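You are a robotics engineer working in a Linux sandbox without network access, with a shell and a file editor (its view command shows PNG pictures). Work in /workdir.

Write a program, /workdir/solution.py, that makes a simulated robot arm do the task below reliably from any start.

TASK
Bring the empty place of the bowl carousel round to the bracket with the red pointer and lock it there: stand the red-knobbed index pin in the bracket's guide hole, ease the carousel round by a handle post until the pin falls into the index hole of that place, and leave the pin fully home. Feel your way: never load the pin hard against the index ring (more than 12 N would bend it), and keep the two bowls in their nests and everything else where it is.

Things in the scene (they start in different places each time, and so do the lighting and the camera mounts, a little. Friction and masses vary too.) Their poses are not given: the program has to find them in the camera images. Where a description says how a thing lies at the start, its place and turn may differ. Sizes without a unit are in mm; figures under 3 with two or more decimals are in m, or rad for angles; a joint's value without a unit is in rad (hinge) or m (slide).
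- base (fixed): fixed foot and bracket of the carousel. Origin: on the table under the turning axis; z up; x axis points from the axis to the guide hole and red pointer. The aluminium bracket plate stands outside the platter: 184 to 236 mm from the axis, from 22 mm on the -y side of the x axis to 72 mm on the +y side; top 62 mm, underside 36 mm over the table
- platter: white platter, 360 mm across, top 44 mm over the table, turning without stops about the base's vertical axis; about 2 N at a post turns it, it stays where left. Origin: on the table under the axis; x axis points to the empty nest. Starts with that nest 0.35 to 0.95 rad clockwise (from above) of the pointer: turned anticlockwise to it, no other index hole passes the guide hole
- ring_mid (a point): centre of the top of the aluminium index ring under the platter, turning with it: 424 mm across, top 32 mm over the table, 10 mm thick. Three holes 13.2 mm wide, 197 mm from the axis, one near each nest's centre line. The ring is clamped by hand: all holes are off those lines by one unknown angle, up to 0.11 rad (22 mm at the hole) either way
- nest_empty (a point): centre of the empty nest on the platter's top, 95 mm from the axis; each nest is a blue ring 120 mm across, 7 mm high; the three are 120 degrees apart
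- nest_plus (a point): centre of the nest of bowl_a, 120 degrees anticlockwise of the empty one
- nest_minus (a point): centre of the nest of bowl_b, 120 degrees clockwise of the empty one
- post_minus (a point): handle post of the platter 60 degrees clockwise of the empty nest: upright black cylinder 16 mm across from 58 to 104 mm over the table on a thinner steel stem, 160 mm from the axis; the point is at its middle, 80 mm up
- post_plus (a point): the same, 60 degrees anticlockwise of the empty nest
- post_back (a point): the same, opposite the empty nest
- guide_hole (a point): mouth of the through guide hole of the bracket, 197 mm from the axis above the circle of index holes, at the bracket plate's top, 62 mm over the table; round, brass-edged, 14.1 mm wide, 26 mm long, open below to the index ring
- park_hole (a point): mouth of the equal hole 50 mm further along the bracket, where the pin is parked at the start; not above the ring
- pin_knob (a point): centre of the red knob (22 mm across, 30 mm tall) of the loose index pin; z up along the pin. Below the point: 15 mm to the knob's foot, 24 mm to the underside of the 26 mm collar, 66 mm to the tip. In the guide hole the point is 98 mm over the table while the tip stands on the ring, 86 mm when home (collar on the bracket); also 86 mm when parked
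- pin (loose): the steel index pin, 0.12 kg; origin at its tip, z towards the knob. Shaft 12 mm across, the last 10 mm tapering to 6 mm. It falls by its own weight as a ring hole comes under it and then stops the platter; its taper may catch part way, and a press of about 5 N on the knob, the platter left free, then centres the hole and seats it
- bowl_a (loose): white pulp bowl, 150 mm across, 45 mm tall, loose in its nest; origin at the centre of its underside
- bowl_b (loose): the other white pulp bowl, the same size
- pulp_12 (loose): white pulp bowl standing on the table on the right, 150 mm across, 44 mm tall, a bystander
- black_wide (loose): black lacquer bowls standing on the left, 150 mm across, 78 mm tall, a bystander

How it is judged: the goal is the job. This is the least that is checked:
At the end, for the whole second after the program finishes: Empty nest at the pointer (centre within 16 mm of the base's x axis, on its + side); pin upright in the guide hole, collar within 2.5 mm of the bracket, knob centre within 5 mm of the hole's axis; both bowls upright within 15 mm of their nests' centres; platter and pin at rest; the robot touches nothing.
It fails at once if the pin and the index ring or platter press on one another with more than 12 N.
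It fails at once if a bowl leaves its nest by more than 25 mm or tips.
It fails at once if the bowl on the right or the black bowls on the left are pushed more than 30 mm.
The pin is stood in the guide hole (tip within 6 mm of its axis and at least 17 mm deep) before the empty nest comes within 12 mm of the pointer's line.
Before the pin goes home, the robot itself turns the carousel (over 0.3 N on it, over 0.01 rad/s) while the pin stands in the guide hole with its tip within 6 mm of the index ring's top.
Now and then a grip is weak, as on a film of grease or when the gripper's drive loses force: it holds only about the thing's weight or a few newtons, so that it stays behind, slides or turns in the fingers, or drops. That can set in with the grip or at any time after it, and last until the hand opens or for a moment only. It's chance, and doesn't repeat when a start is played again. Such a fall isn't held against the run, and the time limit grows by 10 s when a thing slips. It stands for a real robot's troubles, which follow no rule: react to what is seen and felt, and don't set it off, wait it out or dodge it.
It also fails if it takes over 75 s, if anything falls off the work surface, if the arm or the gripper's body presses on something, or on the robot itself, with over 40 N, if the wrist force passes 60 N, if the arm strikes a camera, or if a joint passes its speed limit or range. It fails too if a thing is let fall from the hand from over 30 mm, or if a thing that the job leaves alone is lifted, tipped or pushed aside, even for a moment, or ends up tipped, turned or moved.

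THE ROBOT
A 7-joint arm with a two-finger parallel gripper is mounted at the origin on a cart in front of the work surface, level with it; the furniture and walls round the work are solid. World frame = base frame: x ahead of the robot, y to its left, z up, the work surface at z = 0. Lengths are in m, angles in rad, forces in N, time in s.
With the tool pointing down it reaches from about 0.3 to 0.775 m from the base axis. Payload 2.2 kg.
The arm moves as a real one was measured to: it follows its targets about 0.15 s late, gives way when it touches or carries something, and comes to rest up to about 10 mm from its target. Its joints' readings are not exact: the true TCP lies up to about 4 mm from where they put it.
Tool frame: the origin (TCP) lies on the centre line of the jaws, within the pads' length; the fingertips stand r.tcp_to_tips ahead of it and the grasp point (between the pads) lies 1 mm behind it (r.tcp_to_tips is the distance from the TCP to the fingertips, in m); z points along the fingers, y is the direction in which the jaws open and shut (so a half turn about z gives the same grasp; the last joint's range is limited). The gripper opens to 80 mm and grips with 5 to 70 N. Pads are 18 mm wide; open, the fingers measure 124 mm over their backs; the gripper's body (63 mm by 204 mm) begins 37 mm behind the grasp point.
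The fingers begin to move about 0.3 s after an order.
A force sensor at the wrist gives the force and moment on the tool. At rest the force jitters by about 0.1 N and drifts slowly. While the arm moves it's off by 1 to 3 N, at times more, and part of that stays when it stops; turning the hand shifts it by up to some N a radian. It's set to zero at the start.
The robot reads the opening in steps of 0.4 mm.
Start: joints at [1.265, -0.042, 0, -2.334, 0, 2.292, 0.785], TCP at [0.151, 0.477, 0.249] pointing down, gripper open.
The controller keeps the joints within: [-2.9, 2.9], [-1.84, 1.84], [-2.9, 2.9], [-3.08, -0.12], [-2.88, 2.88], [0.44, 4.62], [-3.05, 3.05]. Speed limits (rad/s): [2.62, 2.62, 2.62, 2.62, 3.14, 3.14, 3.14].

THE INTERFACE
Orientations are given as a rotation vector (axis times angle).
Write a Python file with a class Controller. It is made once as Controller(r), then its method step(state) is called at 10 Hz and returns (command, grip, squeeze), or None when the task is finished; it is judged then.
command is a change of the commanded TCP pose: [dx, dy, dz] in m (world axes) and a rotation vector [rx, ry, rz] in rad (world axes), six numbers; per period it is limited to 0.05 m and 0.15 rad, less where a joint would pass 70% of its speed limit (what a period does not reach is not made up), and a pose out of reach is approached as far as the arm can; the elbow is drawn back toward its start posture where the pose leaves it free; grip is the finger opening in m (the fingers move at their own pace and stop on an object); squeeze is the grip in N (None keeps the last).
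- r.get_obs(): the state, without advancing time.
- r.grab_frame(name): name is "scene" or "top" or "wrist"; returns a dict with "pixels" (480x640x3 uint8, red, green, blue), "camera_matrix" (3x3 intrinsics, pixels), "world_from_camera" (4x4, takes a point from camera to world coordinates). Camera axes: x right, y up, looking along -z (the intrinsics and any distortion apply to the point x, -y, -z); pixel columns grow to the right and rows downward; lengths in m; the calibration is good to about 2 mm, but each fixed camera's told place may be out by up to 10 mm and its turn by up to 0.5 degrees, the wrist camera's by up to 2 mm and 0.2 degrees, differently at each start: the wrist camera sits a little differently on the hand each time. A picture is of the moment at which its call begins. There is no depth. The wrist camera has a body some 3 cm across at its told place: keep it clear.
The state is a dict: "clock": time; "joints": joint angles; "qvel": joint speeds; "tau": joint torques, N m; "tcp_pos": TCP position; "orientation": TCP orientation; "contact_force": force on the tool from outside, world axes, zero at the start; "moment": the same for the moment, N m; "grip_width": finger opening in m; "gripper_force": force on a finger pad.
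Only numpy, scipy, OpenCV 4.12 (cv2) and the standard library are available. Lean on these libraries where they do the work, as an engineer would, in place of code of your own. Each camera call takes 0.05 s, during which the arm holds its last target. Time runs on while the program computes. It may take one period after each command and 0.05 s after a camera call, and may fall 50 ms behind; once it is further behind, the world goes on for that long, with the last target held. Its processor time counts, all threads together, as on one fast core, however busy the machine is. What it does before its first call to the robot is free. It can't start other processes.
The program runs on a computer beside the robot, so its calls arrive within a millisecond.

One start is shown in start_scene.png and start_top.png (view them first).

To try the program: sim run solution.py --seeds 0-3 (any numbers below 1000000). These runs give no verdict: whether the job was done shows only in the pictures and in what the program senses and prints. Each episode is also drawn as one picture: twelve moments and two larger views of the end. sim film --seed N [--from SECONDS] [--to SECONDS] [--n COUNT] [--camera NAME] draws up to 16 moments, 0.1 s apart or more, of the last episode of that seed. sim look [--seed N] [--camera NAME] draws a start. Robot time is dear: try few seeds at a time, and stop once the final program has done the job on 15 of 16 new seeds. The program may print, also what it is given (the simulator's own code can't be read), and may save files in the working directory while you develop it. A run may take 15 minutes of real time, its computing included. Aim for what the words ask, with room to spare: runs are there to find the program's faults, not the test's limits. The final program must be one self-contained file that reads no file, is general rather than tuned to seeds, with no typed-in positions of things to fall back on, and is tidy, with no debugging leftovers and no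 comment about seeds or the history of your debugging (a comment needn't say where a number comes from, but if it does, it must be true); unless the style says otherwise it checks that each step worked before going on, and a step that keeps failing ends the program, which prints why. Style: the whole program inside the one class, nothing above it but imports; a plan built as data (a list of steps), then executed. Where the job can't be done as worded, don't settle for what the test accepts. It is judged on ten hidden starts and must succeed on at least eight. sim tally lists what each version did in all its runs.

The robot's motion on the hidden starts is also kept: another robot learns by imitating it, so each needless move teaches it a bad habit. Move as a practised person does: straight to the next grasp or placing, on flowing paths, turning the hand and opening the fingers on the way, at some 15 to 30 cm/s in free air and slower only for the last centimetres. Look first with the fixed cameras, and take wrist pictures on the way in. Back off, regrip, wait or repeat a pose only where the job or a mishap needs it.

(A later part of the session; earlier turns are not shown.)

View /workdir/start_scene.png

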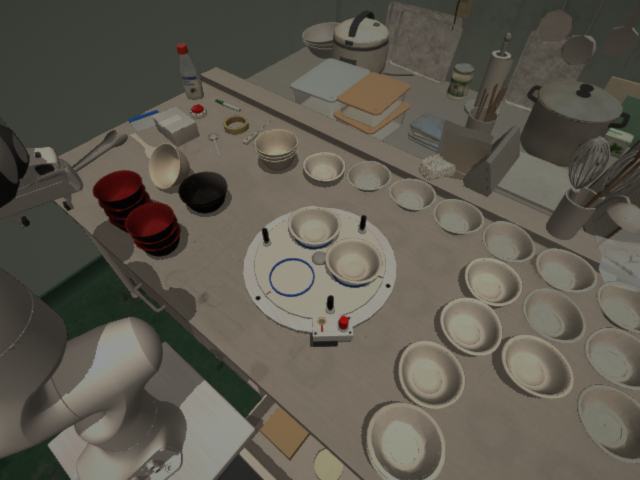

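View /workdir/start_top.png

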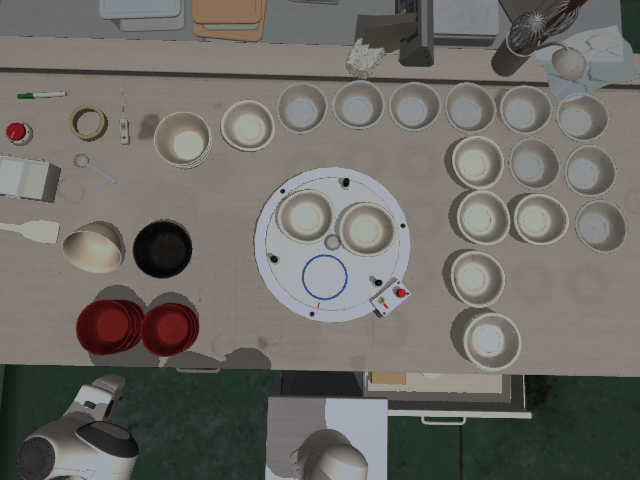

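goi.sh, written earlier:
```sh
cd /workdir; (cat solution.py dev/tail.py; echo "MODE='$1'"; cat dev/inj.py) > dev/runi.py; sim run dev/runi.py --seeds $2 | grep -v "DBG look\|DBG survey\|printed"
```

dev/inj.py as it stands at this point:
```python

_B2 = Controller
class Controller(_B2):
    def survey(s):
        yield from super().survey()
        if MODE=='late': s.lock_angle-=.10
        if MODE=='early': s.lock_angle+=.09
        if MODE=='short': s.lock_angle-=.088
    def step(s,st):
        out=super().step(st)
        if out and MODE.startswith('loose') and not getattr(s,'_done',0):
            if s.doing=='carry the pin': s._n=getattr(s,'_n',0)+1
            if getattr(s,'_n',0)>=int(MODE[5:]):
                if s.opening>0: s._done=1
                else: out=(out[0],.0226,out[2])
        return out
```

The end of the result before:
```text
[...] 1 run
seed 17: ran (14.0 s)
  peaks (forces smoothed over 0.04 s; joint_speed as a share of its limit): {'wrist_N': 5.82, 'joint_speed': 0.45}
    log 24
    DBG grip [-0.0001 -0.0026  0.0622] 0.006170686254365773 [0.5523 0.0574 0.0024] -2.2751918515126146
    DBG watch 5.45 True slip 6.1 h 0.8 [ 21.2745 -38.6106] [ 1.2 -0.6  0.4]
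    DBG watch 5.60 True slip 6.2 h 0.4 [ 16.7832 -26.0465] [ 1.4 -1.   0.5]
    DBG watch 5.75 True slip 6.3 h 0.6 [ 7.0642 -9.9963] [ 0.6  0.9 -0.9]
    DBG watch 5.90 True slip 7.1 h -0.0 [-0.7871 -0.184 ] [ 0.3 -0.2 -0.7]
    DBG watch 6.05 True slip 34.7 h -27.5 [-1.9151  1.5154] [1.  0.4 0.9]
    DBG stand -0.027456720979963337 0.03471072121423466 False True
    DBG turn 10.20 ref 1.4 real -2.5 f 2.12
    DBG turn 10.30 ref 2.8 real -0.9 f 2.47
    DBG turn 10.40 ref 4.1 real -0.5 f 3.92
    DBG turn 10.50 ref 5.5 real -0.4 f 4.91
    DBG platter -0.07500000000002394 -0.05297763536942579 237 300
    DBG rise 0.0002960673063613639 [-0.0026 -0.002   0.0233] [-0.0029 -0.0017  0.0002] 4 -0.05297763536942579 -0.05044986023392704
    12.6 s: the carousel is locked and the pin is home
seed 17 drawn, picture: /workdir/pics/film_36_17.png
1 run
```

```bash
cd /workdir; sed -i 's/lock_angle-=.10/lock_angle-=.13/; s/lock_angle-=.088/lock_angle-=.092/' dev/inj.py; bash dev/goi.sh late 16 | grep -v "DBG turn\|watch"; bash dev/goi.sh short 6,10 | grep -v "DBG turn\|watch"
```

```text
seed 16: ran (29.7 s)
  peaks (forces smoothed over 0.04 s; joint_speed as a share of its limit): {'wrist_N': 4.25, 'joint_speed': 0.46}
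    log 25
    DBG grip [-0.0001 -0.0025  0.0628] 0.006388134001676482 [0.5671 0.0849 0.0026] -2.288561488741469
    DBG stand -0.027308712607744173 0.0008464013518026392 False True
    DBG platter 0.05499999999997329 0.04630355568790456 252 260
    DBG rise 0.01158815572836526 [-0.0035 -0.0007  0.0345] [-0.0005 -0.0028  0.0002] 3 0.04630355568790456 -0.02998705943761848
    14.8 s, look at the pin: the pin has not found the index hole
    DBG platter -0.14500000000002244 -0.13817049566187567 225 285
    DBG rise 0.011308762454593835 [ 0.0013 -0.005   0.0343] [-0.0005 -0.0027  0.0002] 3 -0.13817049566187567 -0.02998705943761848
    21.2 s, look at the pin: the pin has not found the index hole
    DBG platter 0.10999999999997212 0.10699816809986729 266 273
    DBG rise 8.267234362570319e-05 [-0.0001 -0.0032  0.023 ] [-0.0005 -0.0029  0.0002] 3 0.10699816809986729 -0.02998705943761848
    28.2 s: the carousel is locked and the pin is home
seed 16 drawn, picture: /workdir/pics/film_37_16.png
1 run
seed 6: ran (16.55 s)
  peaks (forces smoothed over 0.04 s; joint_speed as a share of its limit): {'wrist_N': 3.96, 'joint_speed': 0.4}
    log 27
    DBG grip [-0.0006 -0.0016  0.0624] 0.0067311472912317954 [0.591  0.0477 0.0029] -2.2672427464596985
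    DBG stand -0.02652063319973031 4.348044246857419e-06 False True
    DBG platter -0.060000000000024256 -0.05881791068054465 268 286
    DBG rise -8.947572441647678e-05 [-0.002  -0.0009  0.0231] [-0.0013 -0.0014  0.0004] 4 -0.05881791068054465 -0.13129606258309884
    15.1 s: the carousel is locked and the pin is home
seed 10: ran (16.85 s)
  peaks (forces smoothed over 0.04 s; joint_speed as a share of its limit): {'wrist_N': 5.51, 'joint_speed': 0.4}
    log 26
    DBG grip [-0.0003 -0.0036  0.063 ] 0.005864665430974206 [ 0.5795 -0.0105  0.0005] -2.2920393619399326
    DBG stand -0.02675639499816196 5.1144481153994614e-05 False True
    DBG platter 0.03999999999997361 0.038842085694870576 243 333
    DBG rise 0.00043145260985662237 [-0.0014 -0.0036  0.0236] [-0.0008 -0.0041  0.0003] 3 0.038842085694870576 -0.041280180060765934
    15.4 s: the carousel is locked and the pin is home
seed 6 drawn, picture: /workdir/pics/film_39_6.png
seed 10 drawn, picture: /workdir/pics/film_39_10.png
2 run
```

```bash
cd /workdir; cp solution.py dev/solution_dbg.py; sed -i '/print("DBG/d' solution.py; cat solution.py; awk 'length>120' solution.py
```

```text
import cv2
import numpy as np
from scipy.optimize import least_squares
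from scipy.spatial.transform import Rotation


class Controller:
    """Stands the index pin in the guide hole and turns the carousel until the pin locks it.

    The hand always points down, so a pose is (x, y, z, yaw). Each step of the plan is a
    generator that yields once per control period and raises Mishap if its check fails.
    """

    class Mishap(Exception):
        """A step did not do what it should."""

    # Places on the bracket, in the frame of the carousel's base.
    GUIDE = np.array([0.197, 0.0, 0.062])
    PARK = np.array([0.215, 0.050, 0.062])
    POINTER = np.array([0.2165, 0.0, 0.062])
    # Distances from the turning axis, and the radius of a nest's blue ring.
    R_NEST, R_POST, R_HOLE, NEST_RING = 0.095, 0.160, 0.197, 0.058
    # The pin: knob size, centre of its red outline over the collar's underside, shaft under the collar.
    KNOB_RADIUS, KNOB_HEIGHT, KNOB_RISE, SHAFT = 0.011, 0.030, 0.0228, 0.042
    # From the bracket's top down to the index ring, and the collar's height while the tip stands there.
    DEPTH, STANDING = 0.030, 0.012
    POST_WIDTH = 0.016
    # Heights over the table: the nest's ring, the top of the knob when home, and the TCP's working heights.
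    NEST_Z, KNOB_TOP = 0.050, 0.101
    PIN_GRIP_Z, POST_GRIP_Z, CLEAR_Z, LOOK_Z = 0.082, 0.092, 0.134, 0.170

    # Arm model: links as (a, d, twist in quarter turns), joint stiffness, joint friction, lag.
    LINKS = ((0, 0.333, 0), (0, 0, -1), (0, 0.316, 1), (0.0825, 0, 1),
             (-0.0825, 0.384, -1), (0, 0, 1), (0.088, 0, 1))
    STIFFNESS = np.array([40.0, 30.0, 50.0, 25.0, 35.0, 25.0, 10.0])
    FRICTION = np.array([0.93, 1.6, 0.82, 0.86, 0.93, 0.95, 0.43])
    LAG = 0.28

    MAX_TRIES = 5

    def __init__(self, r):
        self.r = r
        self.sense(r.get_obs())
        self.rest, self.strokes = self.pose(), []
        self.trail = [(self.now - 0.1, self.pose())]
        self.sent = (self.pose()[:3], self.hand())
        self.opening, self.squeeze = 0.08, 15.0
        self.sightings = []
        self.pin_stands, self.pin_home = False, False
        self.misses, self.sweeps = 0, 0

        def always():
            return True

        def pin_parked():
            return not self.pin_stands

        def pin_proud():
            return not self.pin_home

        # (name, action, when it is needed, where to resume if it fails)
        self.plan = [
            ("survey", self.survey, always, "survey"),
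            ("reach the pin", self.reach_pin, always, "reach the pin"),
            ("grip the pin", self.grip_pin, pin_parked, "reach the pin"),
            ("lift the pin", self.lift_pin, pin_parked, "grip the pin"),
            ("carry the pin", self.carry_pin, pin_parked, "reach the pin"),
            ("stand the pin", self.stand_pin, pin_parked, "stand the pin"),
            ("leave the pin", self.leave_pin, pin_parked, "reach the pin"),
            ("grip the post", self.grip_post, always, "look at the pin"),
            ("turn the carousel", self.turn, always, "grip the post"),
            ("look at the pin", self.look_at_pin, always, "grip the post"),
            ("press the pin", self.press_pin, pin_proud, "press the pin"),
            ("confirm the pin", self.confirm_pin, pin_proud, "grip the post"),
        ]
        self.script = self.execute()

    def step(self, state):
        self.sense(state)
        try:
            next(self.script)
        except StopIteration:
            return None
        return self.servo(), self.opening, self.squeeze

    def execute(self):
        names = [entry[0] for entry in self.plan]
        failures = dict.fromkeys(names, 0)
        index = 0
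        while index < len(self.plan):
            self.doing, action, needed, resume = self.plan[index]
            index += 1
            try:
                if needed():
                    yield from action()
            except self.Mishap as why:
                failures[self.doing] += 1
                print(f"{self.now:.1f} s, {self.doing}: {why}")
                if failures[self.doing] == self.MAX_TRIES:
                    print(f"Stopping: '{self.doing}' keeps failing: {why}")
                    return
                index = names.index(resume)
                yield
        print(f"{self.now:.1f} s: the carousel is locked and the pin is home")

    # ---------------------------------------------------------------- the steps

    def survey(self):
        """Fit the carousel to the nest, knob, posts and index holes in the top picture."""
        frame = self.picture("top")
        red, blue, _, grey = self.colours(frame, blur=0.5)
        nests = []
        for pixels in self.blobs(blue, 80, 1500):
            xy = self.on_plane(frame, pixels, self.NEST_Z)[:, :2]
            fit = least_squares(lambda c: np.linalg.norm(xy - c, axis=1) - self.NEST_RING, xy.mean(0))
            if np.std(fit.fun) < 0.004 and np.linalg.norm(fit.x - xy.mean(0)) < 0.03:
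                nests.append((len(pixels), fit.x))
        self.check(nests, "no empty nest in the top picture")
        nest = max(nests, key=lambda n: n[0])[1]
        knobs = [self.on_plane(frame, pixels.mean(0), 0.087)[0, :2] for pixels in self.blobs(red, 30, 150)]
        knob = self.nearest(knobs, nest, 0.24)
        self.check(knob is not None, "no red knob in the top picture")

        span, reach = np.linalg.norm(knob - nest), np.hypot(*self.PARK[:2])
        corner = np.arccos(np.clip((self.R_NEST ** 2 + span ** 2 - reach ** 2) / (2 * self.R_NEST * span), -1, 1))
        inward = self.bearing(knob - nest) + corner
        ground = cv2.morphologyEx(grey, cv2.MORPH_CLOSE, cv2.getStructuringElement(cv2.MORPH_ELLIPSE, (13, 13)))
        spots = np.array([pixels.mean(0) for level in (0.35, 0.6) for pixels in self.blobs(grey < level * ground, 6, 120)])
        self.check(len(spots) >= 6, "too few posts and holes in the top picture")

        def marks(x):
            """Pixels of the posts and holes for x = (axis x, axis y, nest bearing, ring offset, scale)."""
            return self.project(frame, [np.r_[x[:2], z] + x[4] * radius * self.unit(x[2] + turn + k * 2 * np.pi / 3)
                                        for radius, turn, z in ((self.R_POST, np.pi / 3, 0.083),
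                                                                (self.R_HOLE, x[3], self.GUIDE[2] - self.DEPTH))
                                        for k in range(3)])

        def misfit(x, seen):
            off_nest = x[:2] + x[4] * self.R_NEST * self.unit(x[2])[:2] - nest
            return np.r_[(marks(x) - seen).ravel(), 800 * off_nest, 100 * (x[4] - 1)]

        x = np.r_[nest + self.R_NEST * self.unit(inward)[:2], inward + np.pi, 0.0, 1.0]
        for softness in (3.0, 1.0):
            seen = spots[np.linalg.norm(marks(x)[:, None] - spots, axis=2).argmin(1)]
            x = least_squares(misfit, x, args=(seen,), loss="cauchy", f_scale=softness).x
        found = np.linalg.norm(marks(x) - seen, axis=1) < 2.5
        self.check(found[:3].any() and found[3:].any() and found.sum() >= 3, "the carousel does not fit the top picture")

        self.axis = np.r_[x[:2], 0.0]
        self.heading = self.bearing(knob - x[:2]) - self.bearing(self.PARK)
        self.nest_angle = self.wrap(x[2] - self.heading)
        self.lock_angle = -x[3]
        yield from ()

    def reach_pin(self):
        """Fly over the parked pin, correcting the aim from wrist pictures on the way in."""
        def hover():
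            along = self.bearing(self.at(self.PARK) - self.at(self.GUIDE))
            return np.r_[self.at(self.PARK)[:2], self.axis[2] + self.CLEAR_Z, self.near_yaw(along + np.pi / 2)]

        self.opening = 0.046
        way = hover() - self.goal()
        distance = np.linalg.norm(way[:2])
        duration = distance / 0.28 + 0.6
        outward = np.r_[0.09 * distance * self.unit(self.bearing(self.goal() + hover())), 0.0]
        self.stroke(way * [1, 1, 0, 1], duration, ramp=0.6, bow=outward)
        self.stroke(way * [0, 0, 1, 0], min(duration, 1.6), delay=max(duration - 1.5, 0))
        yield from self.wait(duration - 0.5)
        for _ in range(3):
            frame = self.picture()
            self.locate_bracket(frame)
            self.move(hover(), 0.4)
            yield
        self.check(self.sightings, "the bracket is not in the wrist picture")
        self.pin_stands = self.find_knob(frame, self.GUIDE, self.STANDING) is not None
        self.check(self.pin_stands or self.find_knob(frame, self.PARK, 0.0) is not None, "the pin is in neither hole")

    def grip_pin(self):
        """Close low on the knob, which leaves it the most room to slide, and note how it sits."""
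        self.squeeze = 15.0
        yield from self.grip(np.r_[self.at(self.PARK)[:2], self.axis[2] + self.PIN_GRIP_Z, self.goal()[3]],
                             2 * self.KNOB_RADIUS, "the knob")
        frame = self.picture()
        self.locate_bracket(frame)
        self.grasp = self.goal()
        self.tip = self.hand().inv().apply(self.at(self.PARK) - [0, 0, self.SHAFT] - self.state["tcp_pos"])
        knob = self.knob_in_hand(frame)
        self.check(knob is not None, "no knob shows between the fingers")
        (self.tip[1], self.foot), self.slip = knob, 0.0

    def lift_pin(self):
        self.move(self.tip_to(self.PARK, 0.008), 0.7)
        yield from self.wait(0.6)
        if not self.watch_pin() or self.slip > 0.003:
            yield from self.put_back()
            raise self.Mishap("the pin slipped in the fingers")

    def carry_pin(self):
        """Take the pin across so low that a slip only sets its tip on the bracket."""
        self.stroke(self.tip_to(self.GUIDE, 0.008) - self.goal(), 0.8, bow=np.array([0, 0, 0.003, 0]))
        arrival = self.now + 0.7
        while self.now < arrival:
            yield
            held = self.watch_pin()
            sunk = self.slip > 0.003 and self.tip_height() < -0.003
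            if (sunk or not held) and np.linalg.norm((self.tip_point() - self.at(self.GUIDE))[:2]) > 0.03:
                yield from self.put_back()
                raise self.Mishap("the pin slid back into its parking hole")

    def stand_pin(self):
        """Lower the pin onto the ring, slowly enough that no contact on the way can load it hard."""
        aim = self.GUIDE + 0.004 * np.array([(0, 0, 0), (1, 0, 0), (-1, 0, 0), (0, 1, 0), (0, -1, 0)])[self.misses % 5]
        if self.misses:
            self.move(self.tip_to(aim, 0.004), 0.4)
            yield from self.wait(0.6)
        free, then, speed, deadline = self.force()[2], self.now - 0.1, 0.0, self.now + 2.5
        held, touched = self.holding_pin(), False
        while held and not touched and self.tip_height() > 0.006 - self.DEPTH and self.now < deadline:
            gap = self.goal()[2] - self.tip_to(aim, 0.0015 - self.DEPTH)[2]
            speed = min(speed + 0.007, 0.025)
            self.rest[2] -= min(gap, speed * (self.now - then))
            self.squeeze = 7.0 if self.tip_height() < -0.004 else 15.0
            then = self.now
            yield
            held = self.force()[2] - free > 3.0 or self.watch_pin()
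            touched = self.force()[2] - free > 3.0
        if touched or not held or self.slip > 0.003:
            self.halt(self.pose() + [0, 0, 0.001, 0])
        if held and self.tip_height() > -0.015:
            self.misses += 1
            raise self.Mishap("the pin did not enter the guide hole")
        yield from self.open_to(0.040)

    def leave_pin(self):
        """Rise off the pin and set out for the post, checking on the way that the pin stands."""
        arrival = yield from self.set_out(self.post_pose(self.nest_angle, self.CLEAR_Z))
        yield from self.wait(0.3)
        self.pin_stands = self.find_knob(self.picture(), self.GUIDE, self.STANDING) is not None
        self.check(self.pin_stands, "the pin is not standing in the guide hole")
        yield from self.wait(arrival - 0.25 - self.now)

    def grip_post(self):
        self.opening, self.squeeze = 0.040, 12.0
        over = self.post_pose(self.nest_angle, self.CLEAR_Z)
        if np.linalg.norm(over[:2] - self.goal()[:2]) > 0.008:
            arrival = yield from self.set_out(over)
            yield from self.wait(arrival - 0.25 - self.now)
        yield from self.grip(self.post_pose(self.nest_angle, self.POST_GRIP_Z), self.POST_WIDTH, "the post")

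    def turn(self):
        """Turn briskly to just short of the index hole, then creep until the pin stops the platter."""
        way = 1.0 if self.nest_angle < self.lock_angle else -1.0
        creep, margin = 0.085, 0.04 + 0.03 * self.sweeps

        def progress():
            """The platter's angle past the expected lock; a post that pries the jaws open lags the hand."""
            hand = self.wrap(self.bearing(self.state["tcp_pos"] - self.axis) - self.heading - np.pi / 3)
            return way * (hand - self.lock_angle) - pried() / 2 / self.R_POST

        def pried():
            return max(self.state["grip_width"] - self.POST_WIDTH - 0.001, 0.0)

        def pose(past):
            return self.post_pose(self.lock_angle + way * past, self.POST_GRIP_Z)

        led = reached = progress()
        rate, begun, then, loads = 0.0, self.now, self.now - 0.1, []
        self.halt(pose(led))
        held, stopped = True, False
        while held and not stopped and reached < margin + 0.03 and led < reached + 0.4:
            rate = min(rate + 0.15, 0.8, np.sqrt(creep ** 2 + 2.0 * max(-margin - led - 0.1 * rate, 0)))
            led, then = led + rate * (self.now - then), self.now
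            self.rest = pose(led)
            yield
            stalled = progress() - reached < 0.05 * creep and self.now > begun + 0.35
            reached = progress()
            load = -way * self.force() @ self.unit(self.bearing(self.state["tcp_pos"] - self.axis) + np.pi / 2)
            if reached > -2.5 * margin and not stalled:
                loads.append(load)
            stopped = stalled and load > min(np.median(loads) + 2.0 if len(loads) > 2 else np.inf, 7.0)
            held = self.state["grip_width"] > self.POST_WIDTH - 0.003 and pried() < 0.006
        self.nest_angle = self.lock_angle + way * reached
        self.halt(pose(reached - 0.005))
        yield from self.open_to(0.036)
        self.check(held or reached > -margin, "the post slipped in the fingers")
        self.sweeps += 1

    def look_at_pin(self):
        """Withdraw towards the pin and see how far it has fallen."""
        rise = yield from self.measure_pin()
        self.rise = self.STANDING if rise is None else rise
        self.check(rise is None or rise < self.STANDING - 0.0015, "the pin has not found the index hole")

    def press_pin(self):
        """With the platter free, press the knob with the shut fingertips at about 5 N."""
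        self.opening = 0.0
        touch = self.axis[2] + self.KNOB_TOP + self.rise + self.r.tcp_to_tips
        over = np.r_[self.at(self.GUIDE)[:2], self.goal()[2:]]
< truncated lines 299-394 >
...le[2] - self.KNOB_RISE
        self.pin_home = rise < 0.0012
        return rise

    def post_pose(self, nest_angle, height):
        """Hand on the post anticlockwise of the empty nest, with the jaws along its path."""
        bearing = self.heading + nest_angle + np.pi / 3
        return np.r_[self.axis + self.R_POST * self.unit(bearing) + [0, 0, height], self.near_yaw(bearing + np.pi)]

    def tip_point(self):
        return self.state["tcp_pos"] + self.hand().apply(self.tip + [0, 0, self.slip])

    def tip_height(self):
        """Height of the held pin's tip over the bracket."""
        return self.tip_point()[2] - self.at(self.GUIDE)[2]

    def tip_to(self, place, height):
        """The pose that puts the held pin's tip at a height over a place on the bracket."""
        yaw = self.goal()[3]
        return np.r_[self.at(place) + [0, 0, height] - self.downward(yaw).apply(self.tip + [0, 0, self.slip]), yaw]

    def holding_pin(self):
        return self.state["grip_width"] > 2 * self.KNOB_RADIUS - 0.002

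    def watch_pin(self):
        """Measure how far the pin has slid down in the fingers; False if it has left them."""
        knob = self.knob_in_hand(self.picture())
        if knob is not None:
            self.slip = knob[1] - self.foot
        return self.holding_pin()

    # ---------------------------------------------------------------- seeing

    def picture(self, camera="wrist"):
        """A frame, together with the hand's place, turn and velocity at the moment it was taken."""
        self.sense(self.r.get_obs())
        moment = dict(tcp=self.pose()[:3], hand=self.hand(), velocity=self.arm_model()[0][:3] @ self.state["qvel"])
        frame = dict(self.r.grab_frame(camera), **moment)
        self.sense(self.r.get_obs())
        return frame

    def marks(self, frame):
        """Pixel centres of the brass edges and of the pointer, leaving out any that are partly hidden."""
        red, _, brass, _ = self.colours(frame)

        def whole(mask, least, most):
            shapes = [self.outline(self.on_plane(frame, pixels, self.at(self.GUIDE)[2])[:, :2])
                      for pixels in self.blobs(mask, 60, 3000)]
            return [self.project(frame, np.r_[centre, self.at(self.GUIDE)[2]])[0]
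                    for centre, area in shapes if least < area < most]

        return whole(brass, 340e-6, 450e-6), whole(red, 65e-6, 130e-6)

    def locate_bracket(self, frame):
        """Refine the base's place and heading from the guide hole's brass edge and the pointer."""
        rings, pointers = self.marks(frame)
        guide = self.at(self.GUIDE)
        for ring in rings:
            shift = self.on_plane(frame, ring, guide[2])[0] - guide
            pointer = self.nearest(pointers, self.project(frame, self.at(self.POINTER) + shift)[0], 6)
            if np.linalg.norm(shift) < 0.04 and pointer is not None:
                self.sightings = self.sightings[-8:] + [(frame, self.GUIDE, ring), (frame, self.POINTER, pointer)]
                break
        else:
            return
        heading = self.heading

        def misfit(x):
            """x = (axis, heading, time by which a motion-blurred picture trails the camera)."""
            self.axis, self.heading = x[:3], x[3]
            errors = [self.project(view, self.at(place) + x[4] * view["velocity"])[0] - seen
                      for view, place, seen in self.sightings]
            return np.r_[np.concatenate(errors), x[2] / 0.008, (x[3] - heading) / 0.02, x[4] / 0.02]

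        fit = least_squares(misfit, np.r_[self.axis, heading, 0.002], x_scale=0.01, bounds=([-np.inf] * 4 + [0.0], np.inf))
        self.axis, self.heading = fit.x[:3], fit.x[3]

    def locate_platter(self, frame):
        """Correct the empty nest's angle from its blue ring if the hand has lost track of it."""
        pixels = np.argwhere(self.colours(frame)[1])[::20, ::-1]
        if len(pixels) < 50:
            return
        points = self.on_plane(frame, pixels, self.axis[2] + self.NEST_Z)
        angles = np.arange(-1.2, 0.5, 0.005)
        centres = self.axis + [0, 0, self.NEST_Z] + self.R_NEST * self.unit(self.heading + angles).T
        misses = np.abs(np.linalg.norm(points - centres[:, None], axis=2) - self.NEST_RING)
        best = np.minimum(misses, 0.005).sum(1).argmin()
        if (misses[best] < 0.004).sum() > 50 and abs(angles[best] - self.nest_angle) > 0.05:
            self.nest_angle = angles[best]

    def find_knob(self, frame, hole, rise, whole=False):
        """Pixel centre of the knob, if it shows near where a pin in this hole would have it."""
        spot, area = self.silhouette(frame, self.at(hole) + [0, 0, self.KNOB_RISE + rise],
                                     self.KNOB_RADIUS, self.KNOB_HEIGHT)
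        # Edges are taken at half the nearby redness, where motion blur leaves them in place.
        red, streak = self.colours(frame)[0].astype(np.uint8), np.ones((5, 17), np.uint8)
        image = cv2.GaussianBlur(frame["pixels"].astype(np.float32), (0, 0), 1.0)
        excess = image[..., 0] - np.maximum(image[..., 1], image[..., 2])
        excess -= np.median(excess[::8, ::8])
        mask = (excess > 0.5 * cv2.dilate(excess, streak)) & cv2.dilate(red, streak) | cv2.erode(red, streak)
        mask = cv2.morphologyEx(mask, cv2.MORPH_CLOSE, streak[:3])
        stout = cv2.morphologyEx(mask, cv2.MORPH_OPEN, cv2.getStructuringElement(cv2.MORPH_ELLIPSE, (19, 19)))
        knobs = [pixels.mean(0) for pixels in self.blobs(stout, (0.65 if whole else 0.3) * area, 1.5 * area)
                 if not whole or (pixels.min() > 1 and (pixels.max(0) < np.array(stout.shape[::-1]) - 2).all())]
        return self.nearest(knobs, spot, 0.45 * np.sqrt(area))

    def triangulate(self, frames, pixels, guess, radius, height):
        """Centre of an upright cylinder from the centres of its outlines in several frames."""
        def misfit(centre):
            return np.ravel([self.silhouette(frame, centre, radius, height)[0] for frame in frames]) - np.ravel(pixels)

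        return least_squares(misfit, guess, x_scale=0.01).x

    def knob_in_hand(self, frame):
        """Side offset of the knob and depth of its foot in the tool frame, or None if it is not there."""
        knobs = self.blobs(self.colours(frame)[0], 1500, 40000)
        if not knobs:
            return None
        camera = frame["hand"].inv().apply(frame["world_from_camera"][:3, 3] - frame["tcp"])
        rays = frame["hand"].inv().apply(self.rays(frame, max(knobs, key=len)))
        ahead = camera[0] - self.tip[0]
        edge = np.quantile(np.arctan2(rays[:, 1], -rays[:, 0]), 0.995)
        side = camera[1] + ahead * np.tan(edge) - self.KNOB_RADIUS / np.cos(edge)
        near_face = np.hypot(ahead, side - camera[1]) - self.KNOB_RADIUS
        foot = camera[2] + near_face * np.quantile(rays[:, 2] / np.hypot(rays[:, 0], rays[:, 1]), 0.995)
        return side, foot

    @staticmethod
    def colours(frame, blur=1.0):
        """Red, blue and brass masks, from white-balanced ratios that shadows hardly change, and brightness."""
        image = cv2.GaussianBlur(frame["pixels"].astype(np.float32), (0, 0), blur)
        samples = image[::8, ::8].reshape(-1, 3) + 1
        r, g, b = cv2.split(image / np.float32(np.median(samples / samples.mean(1, keepdims=True), axis=0)))
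        red = (r - np.maximum(g, b) - np.maximum(g - b, 0)) / (r + 15) > 0.16
        brass = (np.minimum(r, g) - b) / (g + 20) > 0.11
        return red, (b - r) / (b + 20) > 0.3, brass & ~red, (r + g + b) / 3

    @staticmethod
    def blobs(mask, least, most):
        _, labels, stats, _ = cv2.connectedComponentsWithStats(mask.astype(np.uint8))
        kept = [i for i in np.flatnonzero((stats[:, 4] >= least) & (stats[:, 4] <= most)) if i]
        return [np.argwhere(labels[y:y + h, x:x + w] == i)[:, ::-1] + [x, y]
                for i, (x, y, w, h, _) in zip(kept, stats[kept])]

    @staticmethod
    def outline(points):
        """Centre and area of the convex hull, in double precision so that fits can differentiate it."""
        hull = points[cv2.convexHull(np.float32(points), returnPoints=False).ravel()].astype(float)
        after = np.roll(hull, -1, axis=0)
        cross = hull[:, 0] * after[:, 1] - hull[:, 1] * after[:, 0]
        return cross @ (hull + after) / (3 * cross.sum() + 1e-12), abs(cross.sum()) / 2

    def silhouette(self, frame, centre, radius, height):
        """Centre and area of an upright cylinder in the picture."""
        rim = centre + radius * self.unit(np.arange(16) * np.pi / 8).T
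        return self.outline(self.project(frame, np.vstack([rim - [0, 0, height / 2], rim + [0, 0, height / 2]])))

    @staticmethod
    def project(frame, points):
        pose = frame["world_from_camera"]
        pixels = ((np.atleast_2d(points) - pose[:3, 3]) @ pose[:3, :3] * [1, -1, -1]) @ frame["camera_matrix"].T
        return pixels[:, :2] / pixels[:, 2:]

    @staticmethod
    def rays(frame, pixels):
        pixels = np.atleast_2d(pixels)
        local = np.c_[pixels, np.ones(len(pixels))] @ np.linalg.inv(frame["camera_matrix"]).T
        return local * [1, -1, -1] @ frame["world_from_camera"][:3, :3].T

    def on_plane(self, frame, pixels, z):
        eye, rays = frame["world_from_camera"][:3, 3], self.rays(frame, pixels)
        return eye + rays * (z - eye[2]) / rays[:, 2:]

    # ---------------------------------------------------------------- geometry

    @staticmethod
    def unit(angle):
        return np.array([np.cos(angle), np.sin(angle), 0 * angle])

    @staticmethod
    def bearing(vector):
        return np.arctan2(vector[1], vector[0])

    @staticmethod
    def wrap(angle):
        return (angle + np.pi) % (2 * np.pi) - np.pi

    @staticmethod
    def downward(yaw):
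        return Rotation.from_euler("ZX", [yaw, np.pi])

    @staticmethod
    def nearest(points, to, within):
        close = [point for point in points if np.linalg.norm(point - to) < within]
        return min(close, key=lambda point: np.linalg.norm(point - to), default=None)

    def near_yaw(self, yaw):
        return self.goal()[3] + self.wrap(yaw - self.goal()[3])

    def at(self, place):
        """World position of a place given in the base's frame."""
        c, s = np.cos(self.heading), np.sin(self.heading)
        return self.axis + [c * place[0] - s * place[1], s * place[0] + c * place[1], place[2]]

    # ---------------------------------------------------------------- moving

    def sense(self, state):
        self.state, self.now = state, state["clock"]

    def hand(self):
        return Rotation.from_rotvec(self.state["orientation"])

    def pose(self):
        return np.r_[self.state["tcp_pos"], self.bearing(self.hand().apply([1, 0, 0]))]

    def force(self):
        return np.asarray(self.state["contact_force"])

    def goal(self):
        """Where the hand ends up once all strokes have run."""
        return self.rest + sum(stroke[0] for stroke in self.strokes)

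    def stroke(self, way, duration, ramp=np.inf, delay=0.0, bow=0.0):
        """Add a smooth displacement. Strokes that overlap in time blend into one flowing path."""
        self.strokes.append((np.array(way, float), self.now + delay - 0.05, duration, min(ramp / duration, 0.5), bow))

    def move(self, pose, duration):
        self.stroke(pose - self.goal(), duration)

    def halt(self, pose=None):
        """Drop the running strokes and hold the given pose, or the present target."""
        if pose is None:
            self.rest = self.target()
        else:
            self.rest = np.r_[pose[:3], self.near_yaw(pose[3])]
            self.trail = [(self.now - 0.1, self.rest.copy())]
        self.strokes = []

    def wait(self, seconds):
        end = self.now + seconds - 0.01
        while self.now < end:
            yield

    def target(self):
        pose = self.rest.copy()
        for way, start, duration, ramp, bow in self.strokes:
            share = np.clip((self.now - start) / duration, 0, 1)
            edge = min(share, 1 - share)
            done = edge - ramp / 2 if edge > ramp else edge / 2 - ramp / (2 * np.pi) * np.sin(np.pi * edge / ramp)
            done = done / (1 - ramp) if share < 0.5 else 1 - done / (1 - ramp)
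            pose += way * done + bow * 4 * done * (1 - done)
        return pose

    def error(self, pose):
        return np.r_[pose[:3] - self.state["tcp_pos"], (self.downward(pose[3]) * self.hand().inv()).as_rotvec()]

    def arm_model(self):
        """Jacobian at the TCP, and joint stiffness including the springs that act at the flange."""
        frame, origin, axes, origins = np.eye(3), np.zeros(3), [], []
        for (a, d, twist), angle in zip(self.LINKS, self.state["joints"]):
            origin = origin + a * frame[:, 0]
            frame = frame @ Rotation.from_euler("XZ", [twist * np.pi / 2, angle]).as_matrix()
            origin = origin + d * frame[:, 2]
            axes.append(frame[:, 2])
            origins.append(origin)
        axes, origins = np.array(axes), np.array(origins)
        flange = np.cross(axes, origin + 0.107 * axes[-1] - origins)
        jacobian = np.c_[np.cross(axes, self.state["tcp_pos"] - origins), axes].T
        return jacobian, np.diag(self.STIFFNESS) + 750 * flange @ flange.T + 15 * axes @ axes.T

    def servo(self):
        """Command the target plus the offset that carries each joint through its friction."""
        pose = self.target()
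        self.trail = self.trail[-8:] + [(self.now, pose)]
        times, poses = zip(*self.trail)
        previous, due = np.transpose([np.interp(self.now - np.array([0.1, self.LAG]), times, axis)
                                      for axis in np.transpose(poses)])
        velocity, error = np.insert((pose - previous) / 0.1, 3, [0, 0]), self.error(due)
        jacobian, stiffness = self.arm_model()
        inverse = np.linalg.pinv(jacobian)
        elbow_drift = (np.eye(7) - inverse @ jacobian)[:, 2] * np.clip(-self.state["joints"][2], -0.6, 0.6)
        sliding = np.clip((inverse @ (velocity + 2.5 * error) + elbow_drift) / 0.013, -1, 1)
        offset = jacobian @ np.linalg.solve(stiffness, self.FRICTION * sliding) + 0.3 * error

        shift = pose[:3] + offset[:3] - self.sent[0]
        spin = (Rotation.from_rotvec(offset[3:]) * self.downward(pose[3]) * self.sent[1].inv()).as_rotvec()
        shift *= 0.049 / max(np.linalg.norm(shift), 0.049)
        spin *= 0.149 / max(np.linalg.norm(spin), 0.149)
        self.sent = (self.sent[0] + shift, Rotation.from_rotvec(spin) * self.sent[1])
        return np.r_[shift, spin]
        spots = np.array([pixels.mean(0) for level in (0.35, 0.6) for pixels in self.blobs(grey < level * ground, 6, 120)])
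        self.check(found[:3].any() and found[3:].any() and found.sum() >= 3, "the carousel does not fit the top picture")
        fit = least_squares(misfit, np.r_[self.axis, heading, 0.002], x_scale=0.01, bounds=([-np.inf] * 4 + [0.0], np.inf))
```

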